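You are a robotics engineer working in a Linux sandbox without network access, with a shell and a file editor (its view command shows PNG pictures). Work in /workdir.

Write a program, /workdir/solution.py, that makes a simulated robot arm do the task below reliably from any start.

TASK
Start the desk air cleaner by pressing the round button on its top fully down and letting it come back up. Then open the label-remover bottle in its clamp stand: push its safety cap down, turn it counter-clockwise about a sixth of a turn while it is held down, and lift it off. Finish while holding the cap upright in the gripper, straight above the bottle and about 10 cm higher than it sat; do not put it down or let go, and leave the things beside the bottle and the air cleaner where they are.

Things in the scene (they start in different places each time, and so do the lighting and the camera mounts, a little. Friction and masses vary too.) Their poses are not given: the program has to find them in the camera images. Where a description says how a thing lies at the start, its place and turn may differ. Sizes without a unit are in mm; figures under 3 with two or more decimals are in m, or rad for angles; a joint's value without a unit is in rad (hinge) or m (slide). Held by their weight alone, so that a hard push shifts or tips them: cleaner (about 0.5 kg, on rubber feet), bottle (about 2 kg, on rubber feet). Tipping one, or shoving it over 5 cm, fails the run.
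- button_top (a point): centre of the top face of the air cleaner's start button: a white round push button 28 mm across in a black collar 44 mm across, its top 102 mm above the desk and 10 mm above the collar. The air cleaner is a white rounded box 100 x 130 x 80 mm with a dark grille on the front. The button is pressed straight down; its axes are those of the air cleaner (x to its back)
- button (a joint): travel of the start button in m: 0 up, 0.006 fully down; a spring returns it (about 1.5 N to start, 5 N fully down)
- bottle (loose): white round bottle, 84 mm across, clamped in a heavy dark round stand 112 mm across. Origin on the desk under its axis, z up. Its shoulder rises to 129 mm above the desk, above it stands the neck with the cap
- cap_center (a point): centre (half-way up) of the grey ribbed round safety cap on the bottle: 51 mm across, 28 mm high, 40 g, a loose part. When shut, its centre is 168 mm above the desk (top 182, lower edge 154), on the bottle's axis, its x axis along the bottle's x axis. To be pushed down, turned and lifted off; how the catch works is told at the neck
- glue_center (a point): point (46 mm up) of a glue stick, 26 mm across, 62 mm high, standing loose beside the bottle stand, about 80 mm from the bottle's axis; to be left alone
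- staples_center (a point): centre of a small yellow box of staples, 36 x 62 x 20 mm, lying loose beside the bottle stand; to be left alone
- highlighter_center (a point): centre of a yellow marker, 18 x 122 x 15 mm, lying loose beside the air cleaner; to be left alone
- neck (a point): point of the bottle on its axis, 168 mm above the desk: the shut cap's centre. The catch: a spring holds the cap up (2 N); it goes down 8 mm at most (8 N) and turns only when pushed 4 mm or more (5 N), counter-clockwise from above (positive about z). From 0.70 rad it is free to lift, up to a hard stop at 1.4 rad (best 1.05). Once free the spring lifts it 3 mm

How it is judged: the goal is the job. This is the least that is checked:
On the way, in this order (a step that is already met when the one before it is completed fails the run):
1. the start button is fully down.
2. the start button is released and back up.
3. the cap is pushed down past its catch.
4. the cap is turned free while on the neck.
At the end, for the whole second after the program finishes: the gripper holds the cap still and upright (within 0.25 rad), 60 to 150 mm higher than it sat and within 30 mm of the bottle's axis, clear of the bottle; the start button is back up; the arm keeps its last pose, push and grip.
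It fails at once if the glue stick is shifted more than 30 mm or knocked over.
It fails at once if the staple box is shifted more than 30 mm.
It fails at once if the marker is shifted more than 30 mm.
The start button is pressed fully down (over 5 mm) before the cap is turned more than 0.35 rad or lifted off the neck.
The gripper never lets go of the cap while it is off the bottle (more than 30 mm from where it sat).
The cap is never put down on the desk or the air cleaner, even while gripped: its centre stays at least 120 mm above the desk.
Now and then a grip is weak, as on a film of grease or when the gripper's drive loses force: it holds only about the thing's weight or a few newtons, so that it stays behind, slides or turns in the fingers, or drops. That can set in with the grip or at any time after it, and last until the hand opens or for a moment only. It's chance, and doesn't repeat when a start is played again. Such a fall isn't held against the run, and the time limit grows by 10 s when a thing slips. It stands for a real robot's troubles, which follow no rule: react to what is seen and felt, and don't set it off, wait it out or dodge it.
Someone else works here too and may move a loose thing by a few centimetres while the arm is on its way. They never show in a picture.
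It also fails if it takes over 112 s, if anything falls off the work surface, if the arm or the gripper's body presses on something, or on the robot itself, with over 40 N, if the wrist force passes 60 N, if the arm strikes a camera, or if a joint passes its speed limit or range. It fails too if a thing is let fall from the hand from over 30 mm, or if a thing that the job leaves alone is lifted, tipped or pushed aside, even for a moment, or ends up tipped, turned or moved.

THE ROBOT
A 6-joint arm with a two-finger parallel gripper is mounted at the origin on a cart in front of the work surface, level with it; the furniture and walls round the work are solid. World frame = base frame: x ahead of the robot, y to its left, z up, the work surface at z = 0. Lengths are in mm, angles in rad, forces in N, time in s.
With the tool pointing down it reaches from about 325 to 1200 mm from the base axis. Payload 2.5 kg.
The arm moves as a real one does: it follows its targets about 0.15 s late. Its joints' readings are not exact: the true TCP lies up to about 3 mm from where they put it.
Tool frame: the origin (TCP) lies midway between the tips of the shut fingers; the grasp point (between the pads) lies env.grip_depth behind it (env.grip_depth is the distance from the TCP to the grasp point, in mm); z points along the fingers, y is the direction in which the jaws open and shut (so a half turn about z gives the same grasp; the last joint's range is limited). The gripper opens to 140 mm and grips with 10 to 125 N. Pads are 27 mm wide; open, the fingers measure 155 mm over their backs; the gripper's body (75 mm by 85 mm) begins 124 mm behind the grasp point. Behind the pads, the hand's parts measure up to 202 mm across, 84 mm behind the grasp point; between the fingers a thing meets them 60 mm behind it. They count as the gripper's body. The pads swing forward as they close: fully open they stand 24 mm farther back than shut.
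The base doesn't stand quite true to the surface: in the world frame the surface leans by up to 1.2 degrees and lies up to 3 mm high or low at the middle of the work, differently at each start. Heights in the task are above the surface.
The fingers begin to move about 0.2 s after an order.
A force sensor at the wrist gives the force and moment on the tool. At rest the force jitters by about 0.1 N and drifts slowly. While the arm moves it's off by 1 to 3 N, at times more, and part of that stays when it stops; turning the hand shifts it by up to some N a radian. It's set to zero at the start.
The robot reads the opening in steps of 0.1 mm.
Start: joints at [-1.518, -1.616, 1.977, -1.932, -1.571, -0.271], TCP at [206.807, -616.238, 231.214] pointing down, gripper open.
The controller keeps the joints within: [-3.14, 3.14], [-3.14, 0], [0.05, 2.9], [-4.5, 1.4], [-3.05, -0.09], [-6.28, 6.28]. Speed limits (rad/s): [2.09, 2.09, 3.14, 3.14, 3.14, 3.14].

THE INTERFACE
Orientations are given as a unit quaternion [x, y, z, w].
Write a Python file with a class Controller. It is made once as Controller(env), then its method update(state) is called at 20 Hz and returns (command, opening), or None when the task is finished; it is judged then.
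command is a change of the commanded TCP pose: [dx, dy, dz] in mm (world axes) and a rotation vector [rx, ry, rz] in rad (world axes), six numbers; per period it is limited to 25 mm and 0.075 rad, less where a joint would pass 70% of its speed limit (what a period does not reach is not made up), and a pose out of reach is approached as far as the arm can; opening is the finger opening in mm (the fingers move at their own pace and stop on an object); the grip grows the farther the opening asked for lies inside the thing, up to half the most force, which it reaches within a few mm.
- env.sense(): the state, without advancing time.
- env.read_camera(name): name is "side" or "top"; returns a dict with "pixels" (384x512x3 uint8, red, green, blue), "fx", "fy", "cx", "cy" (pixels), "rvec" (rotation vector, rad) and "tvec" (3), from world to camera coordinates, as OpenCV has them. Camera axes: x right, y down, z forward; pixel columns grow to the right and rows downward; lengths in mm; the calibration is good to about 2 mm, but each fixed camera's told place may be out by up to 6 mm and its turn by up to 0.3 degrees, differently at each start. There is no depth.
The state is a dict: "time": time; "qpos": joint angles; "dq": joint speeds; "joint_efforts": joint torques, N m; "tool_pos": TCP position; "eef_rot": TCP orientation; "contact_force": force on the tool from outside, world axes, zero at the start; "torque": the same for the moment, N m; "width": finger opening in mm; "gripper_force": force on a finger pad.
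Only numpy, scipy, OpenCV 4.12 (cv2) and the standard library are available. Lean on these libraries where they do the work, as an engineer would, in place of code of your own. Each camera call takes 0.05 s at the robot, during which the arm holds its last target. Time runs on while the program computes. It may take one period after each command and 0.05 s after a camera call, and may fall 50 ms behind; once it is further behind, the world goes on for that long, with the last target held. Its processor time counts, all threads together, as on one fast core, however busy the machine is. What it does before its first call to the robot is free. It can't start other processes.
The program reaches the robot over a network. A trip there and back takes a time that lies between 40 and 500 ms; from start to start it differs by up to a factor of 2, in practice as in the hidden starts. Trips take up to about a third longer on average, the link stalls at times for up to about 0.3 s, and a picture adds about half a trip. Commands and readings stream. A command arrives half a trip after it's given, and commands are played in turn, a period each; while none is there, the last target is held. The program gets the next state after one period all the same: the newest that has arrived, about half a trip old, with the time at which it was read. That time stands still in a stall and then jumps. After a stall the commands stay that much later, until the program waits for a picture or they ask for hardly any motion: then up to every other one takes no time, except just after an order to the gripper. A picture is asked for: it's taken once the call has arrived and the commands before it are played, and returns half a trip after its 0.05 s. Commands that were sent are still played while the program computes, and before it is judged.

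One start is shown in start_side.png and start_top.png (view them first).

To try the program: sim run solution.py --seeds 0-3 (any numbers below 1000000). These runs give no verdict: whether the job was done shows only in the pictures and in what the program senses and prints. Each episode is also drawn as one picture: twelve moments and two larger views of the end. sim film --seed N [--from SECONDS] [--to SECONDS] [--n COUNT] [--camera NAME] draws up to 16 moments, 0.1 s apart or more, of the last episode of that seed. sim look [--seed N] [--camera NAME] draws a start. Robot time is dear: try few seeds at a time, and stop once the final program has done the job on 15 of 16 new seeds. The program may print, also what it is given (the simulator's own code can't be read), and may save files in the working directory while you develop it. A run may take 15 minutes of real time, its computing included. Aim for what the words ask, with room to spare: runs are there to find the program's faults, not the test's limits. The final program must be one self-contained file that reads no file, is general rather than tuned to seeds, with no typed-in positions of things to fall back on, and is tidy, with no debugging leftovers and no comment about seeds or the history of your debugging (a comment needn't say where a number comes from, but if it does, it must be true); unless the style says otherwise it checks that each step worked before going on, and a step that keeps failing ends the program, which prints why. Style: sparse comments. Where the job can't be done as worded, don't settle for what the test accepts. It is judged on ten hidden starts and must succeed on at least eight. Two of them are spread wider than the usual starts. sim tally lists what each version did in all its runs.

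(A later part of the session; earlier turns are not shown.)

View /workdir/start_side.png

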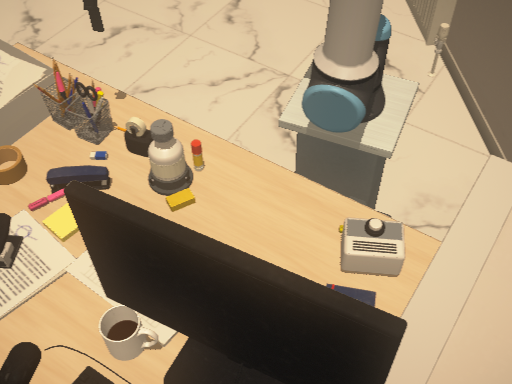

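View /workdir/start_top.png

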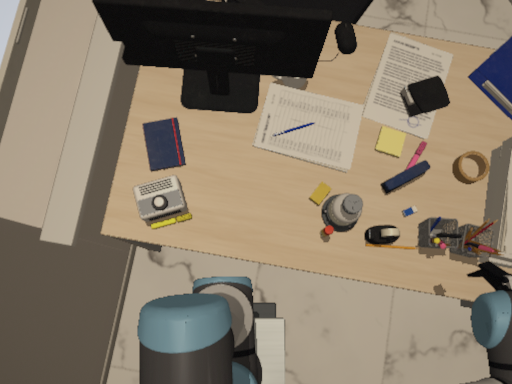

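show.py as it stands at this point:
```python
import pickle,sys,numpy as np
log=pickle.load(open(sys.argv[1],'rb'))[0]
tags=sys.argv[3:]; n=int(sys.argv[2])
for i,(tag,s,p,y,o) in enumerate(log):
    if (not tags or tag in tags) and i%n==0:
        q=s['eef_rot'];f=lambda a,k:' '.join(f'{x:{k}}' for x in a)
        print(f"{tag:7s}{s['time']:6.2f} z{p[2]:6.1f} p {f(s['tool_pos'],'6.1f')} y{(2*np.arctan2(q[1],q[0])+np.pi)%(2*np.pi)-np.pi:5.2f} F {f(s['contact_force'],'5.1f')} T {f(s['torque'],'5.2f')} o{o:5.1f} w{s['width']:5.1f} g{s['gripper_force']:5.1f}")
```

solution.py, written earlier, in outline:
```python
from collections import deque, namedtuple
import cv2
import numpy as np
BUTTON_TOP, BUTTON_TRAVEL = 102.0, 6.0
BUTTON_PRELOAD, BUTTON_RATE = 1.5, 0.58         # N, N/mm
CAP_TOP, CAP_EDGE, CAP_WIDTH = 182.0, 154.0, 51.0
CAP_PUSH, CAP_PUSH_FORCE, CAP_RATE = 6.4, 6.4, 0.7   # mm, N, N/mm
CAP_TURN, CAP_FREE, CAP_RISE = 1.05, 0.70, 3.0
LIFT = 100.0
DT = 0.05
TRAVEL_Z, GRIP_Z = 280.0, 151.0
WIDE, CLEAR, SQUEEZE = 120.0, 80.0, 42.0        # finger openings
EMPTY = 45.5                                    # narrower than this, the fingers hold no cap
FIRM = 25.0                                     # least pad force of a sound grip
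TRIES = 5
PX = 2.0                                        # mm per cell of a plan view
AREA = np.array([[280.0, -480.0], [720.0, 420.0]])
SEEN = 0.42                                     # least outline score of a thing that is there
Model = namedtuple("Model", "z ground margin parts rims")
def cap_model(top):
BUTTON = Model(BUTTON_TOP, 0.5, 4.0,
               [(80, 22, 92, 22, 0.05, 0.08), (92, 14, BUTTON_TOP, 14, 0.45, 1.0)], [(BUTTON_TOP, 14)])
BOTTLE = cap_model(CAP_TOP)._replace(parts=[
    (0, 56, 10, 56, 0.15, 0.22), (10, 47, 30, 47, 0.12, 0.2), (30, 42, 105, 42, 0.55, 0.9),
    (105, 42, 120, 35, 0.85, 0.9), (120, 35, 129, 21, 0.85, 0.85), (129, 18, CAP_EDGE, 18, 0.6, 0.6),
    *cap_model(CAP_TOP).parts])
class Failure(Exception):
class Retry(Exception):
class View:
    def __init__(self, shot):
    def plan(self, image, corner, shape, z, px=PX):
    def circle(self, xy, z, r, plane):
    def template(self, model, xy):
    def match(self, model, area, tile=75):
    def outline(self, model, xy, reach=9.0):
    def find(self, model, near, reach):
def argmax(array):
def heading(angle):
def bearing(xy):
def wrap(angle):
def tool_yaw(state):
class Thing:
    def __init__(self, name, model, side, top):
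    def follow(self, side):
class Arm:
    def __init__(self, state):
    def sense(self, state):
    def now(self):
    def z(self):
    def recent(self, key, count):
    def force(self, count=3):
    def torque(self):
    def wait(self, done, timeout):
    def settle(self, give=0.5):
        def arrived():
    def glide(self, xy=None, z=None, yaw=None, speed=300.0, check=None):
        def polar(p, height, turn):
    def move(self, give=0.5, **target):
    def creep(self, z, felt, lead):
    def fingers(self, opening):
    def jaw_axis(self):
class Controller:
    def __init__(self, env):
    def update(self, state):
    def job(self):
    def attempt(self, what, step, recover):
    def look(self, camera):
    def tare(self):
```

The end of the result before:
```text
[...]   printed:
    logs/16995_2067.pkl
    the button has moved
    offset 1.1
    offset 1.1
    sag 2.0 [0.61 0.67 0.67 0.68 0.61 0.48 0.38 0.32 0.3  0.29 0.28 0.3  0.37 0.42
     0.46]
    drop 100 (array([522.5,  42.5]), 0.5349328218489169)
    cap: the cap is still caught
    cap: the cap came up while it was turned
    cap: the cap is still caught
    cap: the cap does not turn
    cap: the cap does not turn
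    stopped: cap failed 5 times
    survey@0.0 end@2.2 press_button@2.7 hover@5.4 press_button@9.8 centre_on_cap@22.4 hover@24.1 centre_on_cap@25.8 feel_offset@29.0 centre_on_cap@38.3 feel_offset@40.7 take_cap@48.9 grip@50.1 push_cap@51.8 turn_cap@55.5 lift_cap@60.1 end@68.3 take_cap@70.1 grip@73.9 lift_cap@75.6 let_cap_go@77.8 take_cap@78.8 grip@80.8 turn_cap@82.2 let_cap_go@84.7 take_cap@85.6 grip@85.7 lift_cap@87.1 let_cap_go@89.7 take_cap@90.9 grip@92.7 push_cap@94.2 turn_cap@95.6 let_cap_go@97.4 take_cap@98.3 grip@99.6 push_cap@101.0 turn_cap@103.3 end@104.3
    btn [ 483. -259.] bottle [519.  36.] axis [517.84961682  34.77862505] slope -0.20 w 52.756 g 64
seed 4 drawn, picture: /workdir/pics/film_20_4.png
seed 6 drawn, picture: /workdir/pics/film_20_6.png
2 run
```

```bash
cd /workdir; cat > crop.py <<'E'
import pickle,sys; from solution import *
rows=[]
for f,x,y in (('logs/16995_2064.pkl',547,43),('logs/16995_2067.pkl',519,40)):
    sh=[s for s in pickle.load(open(f,'rb'))[1] if s[1]=='side'][-5:]; cr=[]
    for t,c,s in sh:
        v=View(s); p=v.P@[x,y,190,1]; u,w=(p[:2]/p[2]).astype(int); cr.append(cv2.resize(s['pixels'][w-45:w+45,u-27:u+27],None,fx=7,fy=7,interpolation=cv2.INTER_CUBIC)); print(t)
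    rows.append(np.hstack(cr))
cv2.imwrite('z.png',np.vstack(rows)[...,::-1])
E
python3 crop.py; python3 show.py logs/16995_2067.pkl 5 | awk '$2>73' | head -90;  python3 show.py logs/16995_2064.pkl 5 | awk '$2>98' 
```

View /workdir/z.png

```text
64.6917
76.8417
79.6917
91.6417
94.525
9.8083
25.8
28.975
67.225
70.0583
take_cap 73.22 z 151.0 p  517.8   34.8  162.7 y 0.31 F  -5.1  -1.9  -0.0 T -0.04  0.16 -0.16 o120.0 w120.0 g  0.0
take_cap 73.37 z 151.0 p  517.8   34.8  156.2 y 0.31 F  -5.7  -1.7   0.0 T -0.05  0.16 -0.17 o120.0 w120.0 g  0.0
take_cap 73.62 z 151.0 p  517.8   34.8  151.3 y 0.31 F  -5.3  -1.8   0.1 T -0.05  0.16 -0.16 o120.0 w120.0 g  0.0
grip    73.94 z 151.0 p  517.8   34.8  151.0 y 0.31 F  -5.5  -1.8   0.2 T -0.05  0.15 -0.15 o 59.1 w120.0 g  0.0
grip    74.22 z 151.0 p  517.8   34.8  151.0 y 0.31 F  -5.4  -1.8   0.2 T -0.04  0.16 -0.16 o 54.3 w120.0 g  0.0
grip    74.46 z 151.0 p  517.8   34.8  151.0 y 0.31 F  -5.4  -1.8   0.2 T -0.04  0.16 -0.16 o 49.6 w120.0 g  0.0
grip    74.69 z 151.0 p  517.9   34.8  151.0 y 0.31 F  -5.3  -1.9   0.1 T -0.05  0.15 -0.16 o 44.8 w117.6 g  0.0
grip    74.94 z 151.0 p  517.8   34.8  151.0 y 0.31 F  -5.3  -1.8   0.1 T -0.04  0.16 -0.15 o 42.0 w 57.5 g  0.0
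grip    75.22 z 151.0 p  517.9   34.8  151.0 y 0.31 F  -5.4  -2.1   0.4 T -0.12  0.18 -0.15 o 42.0 w 51.1 g 13.8
grip    75.42 z 151.0 p  517.9   34.8  151.0 y 0.31 F  -5.6  -2.2   0.5 T -0.15  0.23 -0.16 o 42.0 w 48.9 g 57.5
lift_cap 75.71 z 150.2 p  517.9   34.8  151.0 y 0.31 F  -5.6  -2.1   0.6 T -0.15  0.23 -0.16 o 42.0 w 48.6 g 62.1
lift_cap 75.95 z 150.9 p  517.9   34.8  151.0 y 0.31 F  -5.6  -2.1   0.5 T -0.14  0.23 -0.15 o 42.0 w 48.6 g 62.1
lift_cap 76.20 z 151.9 p  517.9   34.8  151.0 y 0.31 F  -5.5  -2.0   0.5 T -0.15  0.23 -0.15 o 42.0 w 48.6 g 62.1
lift_cap 76.41 z 152.4 p  517.9   34.8  150.6 y 0.31 F  -5.7  -2.1   0.8 T -0.15  0.27 -0.15 o 42.0 w 48.6 g 62.1
lift_cap 76.72 z 152.4 p  517.9   34.7  150.6 y 0.31 F  -5.9  -2.2   0.6 T -0.14  0.25 -0.16 o 42.0 w 48.6 g 62.2
lift_cap 76.94 z 153.3 p  517.9   34.8  151.5 y 0.31 F  -5.5  -2.3  -0.0 T -0.15  0.19 -0.15 o 42.0 w 48.6 g 62.1
lift_cap 77.22 z 154.2 p  517.8   34.8  152.4 y 0.31 F  -5.4  -2.4  -0.6 T -0.12  0.15 -0.15 o 42.0 w 48.6 g 62.1
lift_cap 77.47 z 154.2 p  517.8   34.8  152.4 y 0.31 F  -5.3  -2.2  -0.7 T -0.11  0.12 -0.15 o 42.0 w 48.6 g 62.1
lift_cap 77.71 z 154.9 p  517.8   34.8  153.1 y 0.31 F  -4.5  -1.6  -2.6 T  0.03 -0.15 -0.16 o 42.0 w 48.6 g 61.9
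let_cap_go 77.95 z 155.1 p  517.6   34.9  153.8 y 0.31 F  -3.2  -1.4  -5.6 T  0.10 -0.52 -0.15 o 80.0 w 48.6 g 62.2
let_cap_go 78.20 z 155.1 p  517.6   34.9  153.8 y 0.31 F  -3.0  -1.6  -6.3 T  0.08 -0.55 -0.16 o 80.0 w 48.6 g 62.2
let_cap_go 78.46 z 155.1 p  517.4   35.0  154.3 y 0.31 F  -3.1  -1.6  -8.6 T  0.09 -0.52 -0.15 o 80.0 w 48.6 g 62.4
let_cap_go 78.72 z 155.1 p  517.4   35.0  154.5 y 0.31 F  -5.2  -1.7   0.3 T -0.03  0.13 -0.16 o 80.0 w 56.5 g  0.0
take_cap 78.97 z 154.6 p  517.8   34.8  155.1 y 0.31 F  -5.3  -2.0   0.2 T -0.04  0.16 -0.15 o 80.0 w 80.0 g  0.0
take_cap 79.21 z 153.2 p  517.8   34.8  155.1 y 0.31 F  -5.4  -2.0   0.2 T -0.05  0.16 -0.16 o 80.0 w 80.0 g  0.0
take_cap 79.47 z 151.7 p  517.8   34.8  155.1 y 0.31 F  -5.5  -2.0   0.0 T -0.05  0.16 -0.16 o 80.0 w 80.0 g  0.0
take_cap 79.66 z 151.0 p  517.9   34.8  155.1 y 0.30 F  -5.8  -2.0   0.3 T -0.05  0.16 -0.16 o 80.0 w 80.0 g  0.0
take_cap 79.96 z 151.0 p  517.9   34.8  154.0 y 0.13 F  -5.1  -1.5   0.3 T -0.04  0.15 -0.12 o 80.0 w 80.0 g  0.0
take_cap 80.21 z 151.0 p  517.8   34.8  152.4 y-0.11 F  -4.4  -1.0   0.2 T -0.00  0.14 -0.10 o 80.0 w 80.0 g  0.0
take_cap 80.33 z 151.0 p  517.8   34.8  151.8 y-0.21 F  -4.0   0.3   0.2 T  0.02  0.11 -0.09 o 80.0 w 80.0 g  0.0
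take_cap 80.72 z 151.0 p  517.8   34.8  151.0 y-0.34 F  -3.6  -0.3   0.1 T  0.01  0.11 -0.06 o 80.0 w 80.0 g  0.0
grip    80.96 z 151.0 p  517.8   34.8  151.0 y-0.34 F  -3.6  -0.2   0.1 T  0.01  0.11 -0.06 o 57.2 w 80.0 g  0.0
grip    81.15 z 151.0 p  517.8   34.8  151.0 y-0.34 F  -3.5  -0.3   0.1 T  0.01  0.11 -0.06 o 52.4 w 80.0 g  0.0
grip    81.37 z 151.0 p  517.8   34.8  151.0 y-0.34 F  -3.6  -0.2   0.1 T  0.01  0.11 -0.06 o 47.7 w 80.0 g  0.0
grip    81.72 z 151.0 p  517.9   34.3  151.2 y-0.34 F  -7.7  -7.1   5.1 T -2.30  1.48 -0.04 o 42.9 w 57.6 g  3.6
grip    81.84 z 151.0 p  518.0   34.2  151.3 y-0.34 F  -7.9  -6.5   6.0 T -2.21  1.59 -0.05 o 42.0 w 55.9 g 15.2
grip    82.18 z 151.0 p  518.1   34.2  151.5 y-0.34 F  -8.0  -6.3   7.8 T -2.18  1.66 -0.05 o 42.0 w 52.9 g 61.4
turn_cap 82.47 z 151.0 p  518.1   34.2  151.5 y-0.34 F  -8.1  -6.3   7.8 T -2.17  1.67 -0.05 o 42.0 w 52.9 g 61.4
turn_cap 82.71 z 151.0 p  518.1   34.2  151.5 y-0.34 F  -8.1  -6.2   7.8 T -2.17  1.66 -0.05 o 42.0 w 52.9 g 61.4
turn_cap 82.88 z 151.0 p  518.1   34.2  151.5 y-0.34 F  -8.1  -6.3   7.8 T -2.18  1.67 -0.05 o 42.0 w 52.9 g 61.4
turn_cap 83.20 z 151.0 p  518.2   34.2  151.5 y-0.25 F  -7.6  -6.5   7.9 T -2.20  1.52 -0.12 o 42.0 w 52.9 g 61.4
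turn_cap 83.46 z 151.0 p  518.2   34.2  151.6 y-0.14 F  -7.3  -7.3   7.8 T -2.37  1.21 -0.13 o 42.0 w 52.9 g 61.4
turn_cap 83.70 z 151.0 p  518.2   34.1  151.6 y-0.12 F  -7.4  -7.6   7.3 T -2.36  1.16 -0.13 o 42.0 w 52.9 g 61.4
turn_cap 83.97 z 151.0 p  518.3   34.1  151.6 y-0.04 F  -7.0  -8.2   7.6 T -2.47  1.01 -0.17 o 42.0 w 52.9 g 61.4
turn_cap 84.20 z 151.0 p  518.5   34.1  151.7 y 0.07 F  -4.4  -8.1   6.1 T -2.37 -0.01 -0.23 o 42.0 w 52.9 g 61.6
turn_cap 84.32 z 151.0 p  518.5   34.1  151.7 y 0.09 F  -4.1  -7.9   5.8 T -2.35 -0.14 -0.24 o 42.0 w 52.9 g 61.6
let_cap_go 84.72 z 151.0 p  518.7   34.4  151.7 y 0.17 F  -0.5  -2.5   3.4 T -0.50 -1.49 -0.37 o 80.0 w 52.9 g 61.9
let_cap_go 84.87 z 151.0 p  518.6   34.6  151.7 y 0.23 F  -3.5  -2.0   5.7 T -0.09 -0.47 -0.59 o 80.0 w 52.9 g 61.9
let_cap_go 85.20 z 151.0 p  518.5   34.6  151.7 y 0.30 F  -4.5  -2.1   6.7 T  0.01 -0.18 -0.63 o 80.0 w 52.9 g 61.9
let_cap_go 85.41 z 151.0 p  518.5   34.6  151.7 y 0.31 F  -4.4  -2.2   6.7 T  0.01 -0.18 -0.64 o 80.0 w 52.9 g 61.9
take_cap 85.67 z 151.0 p  517.8   34.8  151.0 y 0.31 F  -5.5  -2.1   0.1 T -0.05  0.15 -0.15 o 80.0 w 80.0 g  0.0
grip    85.90 z 151.0 p  517.8   34.8  151.0 y 0.31 F  -5.5  -2.1   0.2 T -0.05  0.16 -0.16 o 56.2 w 80.0 g  0.0
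grip    86.09 z 151.0 p  517.8   34.8  151.0 y 0.31 F  -5.4  -2.0   0.1 T -0.05  0.16 -0.16 o 51.5 w 80.0 g  0.0
grip    86.41 z 151.0 p  517.8   34.8  151.0 y 0.31 F  -5.5  -2.0   0.3 T -0.05  0.16 -0.16 o 46.7 w 80.0 g  0.0
grip    86.72 z 151.0 p  517.8   34.8  151.0 y 0.31 F  -5.4  -1.7   0.4 T  0.04  0.16 -0.16 o 42.0 w 56.6 g  5.1
grip    86.94 z 151.0 p  517.9   34.8  151.0 y 0.31 F  -5.5  -2.0   0.5 T -0.05  0.13 -0.16 o 42.0 w 54.0 g 41.2
lift_cap 87.18 z 150.5 p  517.9   34.8  151.1 y 0.31 F  -5.5  -2.1   0.8 T -0.10  0.13 -0.16 o 42.0 w 52.8 g 62.1
lift_cap 87.41 z 150.6 p  517.9   34.8  151.1 y 0.31 F  -5.4  -2.1   0.8 T -0.10  0.12 -0.16 o 42.0 w 52.8 g 62.1
lift_cap 87.72 z 151.7 p  517.9   34.8  151.1 y 0.31 F  -5.4  -2.2   0.8 T -0.10  0.13 -0.16 o 42.0 w 52.8 g 62.1
lift_cap 87.97 z 152.5 p  518.0   34.7  150.7 y 0.31 F  -5.5  -2.2   1.5 T -0.10  0.14 -0.17 o 42.0 w 52.8 g 62.2
lift_cap 88.18 z 152.3 p  518.0   34.7  150.5 y 0.31 F  -5.1  -2.1   0.9 T -0.09 -0.00 -0.16 o 42.0 w 52.8 g 62.1
lift_cap 88.41 z 153.1 p  517.9   34.8  151.3 y 0.31 F  -5.5  -2.2   0.1 T -0.10  0.12 -0.17 o 42.0 w 52.8 g 62.1
lift_cap 88.70 z 154.2 p  517.8   34.8  152.4 y 0.31 F  -5.5  -1.8  -0.5 T -0.04  0.15 -0.16 o 42.0 w 52.8 g 62.2
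lift_cap 88.97 z 154.2 p  517.8   34.8  152.4 y 0.31 F  -5.6  -1.9  -0.6 T -0.03  0.12 -0.16 o 42.0 w 52.8 g 62.2
lift_cap 89.11 z 154.7 p  517.8   34.8  152.9 y 0.31 F  -5.4  -1.7  -1.0 T  0.03  0.11 -0.17 o 42.0 w 52.8 g 62.3
lift_cap 89.42 z 155.6 p  517.7   34.9  153.8 y 0.31 F  -4.6  -1.2  -3.2 T  0.26 -0.14 -0.16 o 42.0 w 52.8 g 62.5
lift_cap 89.63 z 155.7 p  517.7   34.9  153.9 y 0.31 F  -4.4  -0.8  -3.5 T  0.27 -0.21 -0.16 o 42.0 w 52.8 g 62.5
let_cap_go 89.97 z 155.7 p  517.6   34.9  154.4 y 0.31 F  -3.7  -0.7  -5.4 T  0.31 -0.44 -0.17 o 80.0 w 52.8 g 62.7
let_cap_go 90.21 z 155.7 p  517.5   35.0  155.0 y 0.31 F  -3.2  -0.6  -6.9 T  0.33 -0.60 -0.17 o 80.0 w 52.8 g 62.8
let_cap_go 90.43 z 155.7 p  517.5   35.0  155.2 y 0.31 F  -3.0  -0.6  -7.2 T  0.29 -0.61 -0.17 o 80.0 w 52.6 g 62.9
let_cap_go 90.71 z 155.7 p  517.5   35.0  155.2 y 0.31 F  -3.7  -0.0  -4.9 T  0.46 -0.52 -0.16 o 80.0 w 55.1 g 15.5
take_cap 90.89 z 155.4 p  517.8   34.8  155.7 y 0.31 F  -5.4  -1.8   0.1 T -0.04  0.16 -0.16 o 80.0 w 80.0 g  0.0
take_cap 91.17 z 153.9 p  517.8   34.8  155.7 y 0.31 F  -5.5  -1.8   0.0 T -0.04  0.15 -0.16 o 80.0 w 80.0 g  0.0
take_cap 91.37 z 152.1 p  517.8   34.8  155.7 y 0.31 F  -5.4  -1.8  -0.0 T -0.03  0.16 -0.16 o 80.0 w 80.0 g  0.0
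take_cap 91.68 z 151.0 p  517.9   34.8  155.5 y 0.28 F  -5.2  -2.0  -0.7 T -0.03  0.15 -0.14 o 80.0 w 80.0 g  0.0
take_cap 91.92 z 151.0 p  517.9   34.8  154.3 y 0.12 F  -5.0  -1.7   0.2 T -0.03  0.14 -0.12 o 80.0 w 80.0 g  0.0
take_cap 92.20 z 151.0 p  517.8   34.8  152.4 y-0.15 F  -3.9  -0.4   0.1 T -0.00  0.12 -0.09 o 80.0 w 80.0 g  0.0
take_cap 92.47 z 151.0 p  517.8   34.8  151.1 y-0.32 F  -4.2   0.4   0.1 T  0.02  0.13 -0.10 o 80.0 w 80.0 g  0.0
grip    92.71 z 151.0 p  517.8   34.8  151.0 y-0.34 F  -3.6   0.3   0.0 T  0.02  0.11 -0.08 o 59.1 w 80.0 g  0.0
grip    92.87 z 151.0 p  517.8   34.8  151.0 y-0.34 F  -3.6   0.2   0.2 T  0.02  0.11 -0.08 o 54.3 w 80.0 g  0.0
grip    93.18 z 151.0 p  517.8   34.8  151.0 y-0.34 F  -3.7   0.2   0.1 T  0.02  0.11 -0.07 o 49.6 w 80.0 g  0.0
grip    93.46 z 151.0 p  517.8   34.8  151.0 y-0.34 F  -3.5   0.3   0.0 T  0.01  0.10 -0.08 o 44.8 w 77.7 g  0.0
grip    93.72 z 151.0 p  517.9   34.3  151.2 y-0.34 F  -6.1  -5.6   2.3 T -2.00  0.96 -0.06 o 42.0 w 55.9 g 15.3
grip    93.97 z 151.0 p  517.9   34.3  151.1 y-0.34 F  -5.7  -5.6   2.0 T -2.01  0.84 -0.06 o 42.0 w 54.2 g 39.2
push_cap 94.20 z 150.8 p  517.9   34.3  151.1 y-0.34 F  -5.7  -5.5   2.1 T -1.92  0.80 -0.06 o 42.0 w 52.9 g 62.0
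push_cap 94.41 z 149.7 p  517.9   34.3  151.1 y-0.34 F  -5.7  -5.4   2.2 T -1.93  0.81 -0.06 o 42.0 w 52.9 g 62.0
push_cap 94.56 z 149.3 p  517.9   34.4  151.1 y-0.34 F  -5.7  -5.5   2.1 T -1.93  0.80 -0.06 o 42.0 w 52.9 g 62.0
push_cap 94.97 z 149.3 p  517.9   34.3  151.1 y-0.34 F  -5.7  -5.4   2.1 T -1.93  0.81 -0.06 o 42.0 w 52.9 g 62.0
push_cap 95.22 z 149.0 p  518.1   34.3  150.7 y-0.34 F  -7.7  -5.8   7.4 T -2.05  1.48 -0.05 o 42.0 w 52.9 g 62.3
push_cap 95.47 z 149.0 p  518.3   34.2  150.2 y-0.34 F  -9.4  -5.3  12.8 T -1.84  2.09 -0.04 o 42.0 w 52.9 g 62.6
take_cap 98.12 z 151.0 p  549.7   47.5  153.7 y 0.33 F   5.2  -0.8   0.0 T -0.02 -0.17  0.06 o120.0 w120.0 g  0.0
take_cap 98.35 z 151.0 p  549.7   47.5  151.2 y 0.33 F   5.0  -0.6   0.0 T -0.01 -0.15  0.05 o120.0 w120.0 g  0.0
grip    98.62 z 151.0 p  549.7   47.5  151.0 y 0.33 F   4.9  -0.6   0.1 T -0.01 -0.15  0.05 o 59.1 w120.0 g  0.0
grip    98.88 z 151.0 p  549.7   47.5  151.0 y 0.33 F   4.9  -0.7   0.1 T -0.01 -0.15  0.05 o 54.3 w120.0 g  0.0
grip    99.12 z 151.0 p  549.7   47.5  151.0 y 0.33 F   4.9  -0.7   0.2 T -0.02 -0.15  0.05 o 49.6 w120.0 g  0.0
grip    99.38 z 151.0 p  549.7   47.5  151.0 y 0.33 F   4.9  -0.7   0.1 T -0.01 -0.15  0.05 o 44.8 w120.0 g  0.0
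grip    99.64 z 151.0 p  549.7   47.5  151.0 y 0.33 F   4.9  -0.7  -0.0 T -0.01 -0.15  0.04 o 42.0 w 76.8 g  0.0
grip    99.87 z 151.0 p  549.7   47.5  151.0 y 0.33 F   4.8  -1.0   0.2 T -0.18 -0.15  0.05 o 42.0 w 53.0 g  2.2
grip   100.01 z 151.0 p  549.7   47.5  151.0 y 0.33 F   4.7  -1.2   0.4 T -0.18 -0.10  0.05 o 42.0 w 51.3 g 21.9
grip   100.35 z 151.0 p  549.8   47.4  151.1 y 0.33 F   4.8  -1.5   0.6 T -0.30 -0.11  0.05 o 42.0 w 49.2 g 60.7
lift_cap100.56 z 150.2 p  549.8   47.4  151.1 y 0.33 F   4.8  -1.4   0.6 T -0.30 -0.12  0.05 o 42.0 w 49.2 g 60.7
lift_cap100.89 z 151.3 p  549.8   47.4  151.1 y 0.33 F   4.8  -1.5   0.6 T -0.30 -0.12  0.06 o 42.0 w 49.2 g 60.7
lift_cap101.12 z 152.4 p  549.8   47.4  151.0 y 0.33 F   4.7  -1.5   0.7 T -0.30 -0.10  0.05 o 42.0 w 49.2 g 60.7
lift_cap101.39 z 152.2 p  549.8   47.4  150.4 y 0.33 F   4.8  -1.8   1.3 T -0.34 -0.14  0.05 o 42.0 w 49.2 g 60.9
lift_cap101.53 z 152.6 p  549.8   47.4  150.8 y 0.33 F   4.7  -1.6   0.8 T -0.33 -0.14  0.05 o 42.0 w 49.2 g 60.8
lift_cap101.87 z 153.6 p  549.7   47.5  152.1 y 0.33 F   4.5  -1.1  -0.1 T -0.11 -0.08  0.06 o 42.0 w 49.2 g 60.8
lift_cap102.12 z 154.1 p  549.7   47.5  152.3 y 0.33 F   4.9  -1.0  -0.3 T -0.09 -0.13  0.05 o 42.0 w 49.2 g 60.8
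lift_cap102.38 z 154.4 p  549.7   47.5  152.6 y 0.33 F   4.8  -0.9  -0.4 T -0.05 -0.14  0.05 o 42.0 w 49.2 g 60.8
lift_cap102.57 z 155.0 p  549.6   47.5  153.2 y 0.33 F   5.6  -0.7  -1.9 T  0.04 -0.31  0.05 o 42.0 w 49.2 g 61.0
let_cap_go102.88 z 155.5 p  549.5   47.6  153.8 y 0.33 F   6.2  -0.5  -3.9 T  0.10 -0.54  0.05 o 42.0 w 49.2 g 61.2
let_cap_go103.08 z 155.5 p  549.5   47.6  154.0 y 0.33 F   6.6  -0.3  -5.0 T  0.13 -0.65  0.05 o 42.0 w 49.2 g 61.3
let_cap_go103.37 z 155.5 p  549.3   47.6  154.4 y 0.33 F   7.2  -0.3  -7.0 T  0.17 -0.82  0.05 o 80.0 w 49.2 g 61.5
let_cap_go103.59 z 155.5 p  549.2   47.7  154.8 y 0.33 F   7.1  -0.2  -8.7 T  0.19 -0.82  0.05 o 80.0 w 49.1 g 61.6
let_cap_go103.88 z 155.5 p  549.2   47.7  154.9 y 0.33 F   7.0  -0.1  -8.9 T  0.20 -0.82  0.05 o 80.0 w 49.1 g 61.6
take_cap104.08 z 155.5 p  549.7   47.5  155.5 y 0.33 F   5.0  -0.7  -0.1 T -0.01 -0.16  0.05 o 80.0 w 79.3 g  0.0
take_cap104.24 z 154.5 p  549.7   47.5  155.5 y 0.33 F   5.1  -0.7  -0.2 T -0.00 -0.16  0.05 o 80.0 w 80.0 g  0.0
take_cap104.58 z 152.7 p  549.7   47.5  155.6 y 0.33 F   5.2  -0.6  -0.2 T -0.01 -0.17  0.05 o 80.0 w 80.0 g  0.0
take_cap104.72 z 151.3 p  549.7   47.5  155.6 y 0.33 F   5.1  -0.7  -0.2 T -0.01 -0.15  0.05 o 80.0 w 80.0 g  0.0
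take_cap105.11 z 151.0 p  549.7   47.5  154.7 y 0.21 F   4.9  -0.7   0.0 T -0.01 -0.15  0.05 o 80.0 w 80.0 g  0.0
take_cap105.36 z 151.0 p  549.7   47.5  153.3 y 0.01 F   3.9  -0.9  -0.3 T -0.03 -0.14  0.04 o 80.0 w 80.0 g  0.0
take_cap105.60 z 151.0 p  549.7   47.5  151.8 y-0.21 F   3.6  -0.6  -0.1 T -0.03 -0.11  0.03 o 80.0 w 80.0 g  0.0
take_cap105.83 z 151.0 p  549.7   47.5  151.1 y-0.31 F   3.0  -1.7  -0.0 T -0.04 -0.09  0.03 o 80.0 w 80.0 g  0.0
grip   105.97 z 151.0 p  549.7   47.5  151.0 y-0.32 F   2.9  -1.6   0.1 T -0.04 -0.09  0.02 o 60.0 w 80.0 g  0.0
grip   106.38 z 151.0 p  549.7   47.5  151.0 y-0.32 F   2.8  -1.6   0.1 T -0.04 -0.08  0.03 o 55.3 w 80.0 g  0.0
grip   106.64 z 151.0 p  549.7   47.5  151.0 y-0.32 F   2.9  -1.6   0.1 T -0.03 -0.09  0.02 o 50.5 w 80.0 g  0.0
grip   106.82 z 151.0 p  549.7   47.5  151.0 y-0.32 F   2.8  -1.6   0.1 T -0.03 -0.09  0.03 o 45.8 w 80.0 g  0.0
grip   107.12 z 151.0 p  549.7   47.1  151.1 y-0.32 F  -0.1  -6.8   3.9 T -1.92  0.97  0.05 o 42.0 w 58.6 g  3.0
grip   107.35 z 151.0 p  549.9   46.9  151.4 y-0.32 F  -1.6  -8.0   7.2 T -2.40  1.52  0.04 o 42.0 w 55.3 g 24.4
grip   107.62 z 151.0 p  550.0   46.9  151.6 y-0.32 F  -2.1  -8.0   9.1 T -2.39  1.64  0.03 o 42.0 w 52.9 g 61.3
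turn_cap107.89 z 151.0 p  550.0   46.9  151.6 y-0.32 F  -2.0  -8.0   9.0 T -2.38  1.64  0.03 o 42.0 w 52.9 g 61.3
turn_cap108.13 z 151.0 p  550.0   46.9  151.6 y-0.32 F  -2.0  -8.1   9.1 T -2.39  1.65  0.04 o 42.0 w 52.9 g 61.3
turn_cap108.33 z 151.0 p  550.0   46.9  151.6 y-0.32 F  -2.1  -8.0   9.1 T -2.39  1.65  0.03 o 42.0 w 52.9 g 61.3
turn_cap108.55 z 151.0 p  550.1   46.9  151.6 y-0.29 F  -1.7  -7.8  10.1 T -2.34  1.55 -0.05 o 42.0 w 52.9 g 61.3
turn_cap108.88 z 151.0 p  550.2   46.8  151.7 y-0.13 F   0.0  -8.3   8.6 T -2.44  1.06 -0.01 o 42.0 w 52.9 g 61.3
turn_cap109.07 z 151.0 p  550.2   46.8  151.7 y-0.10 F   0.3  -8.3   8.9 T -2.44  1.01 -0.01 o 42.0 w 52.9 g 61.4
turn_cap109.33 z 151.0 p  550.2   46.8  151.7 y-0.08 F   0.7  -8.4   8.2 T -2.45  0.96 -0.01 o 42.0 w 52.9 g 61.4
turn_cap109.62 z 151.0 p  550.2   46.8  151.7 y-0.02 F   1.1  -8.1   8.4 T -2.46  0.80 -0.01 o 42.0 w 52.9 g 61.4
turn_cap109.85 z 151.0 p  550.2   46.8  151.7 y 0.09 F   2.2  -8.3   7.5 T -2.45  0.56 -0.00 o 42.0 w 52.9 g 61.4
turn_cap110.12 z 151.0 p  550.3   46.8  151.7 y 0.12 F   2.8  -8.4   7.5 T -2.47  0.48 -0.00 o 42.0 w 52.9 g 61.4
turn_cap110.22 z 151.0 p  550.3   46.8  151.7 y 0.14 F   2.6  -8.3   7.6 T -2.48  0.46 -0.00 o 42.0 w 52.9 g 61.4
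```

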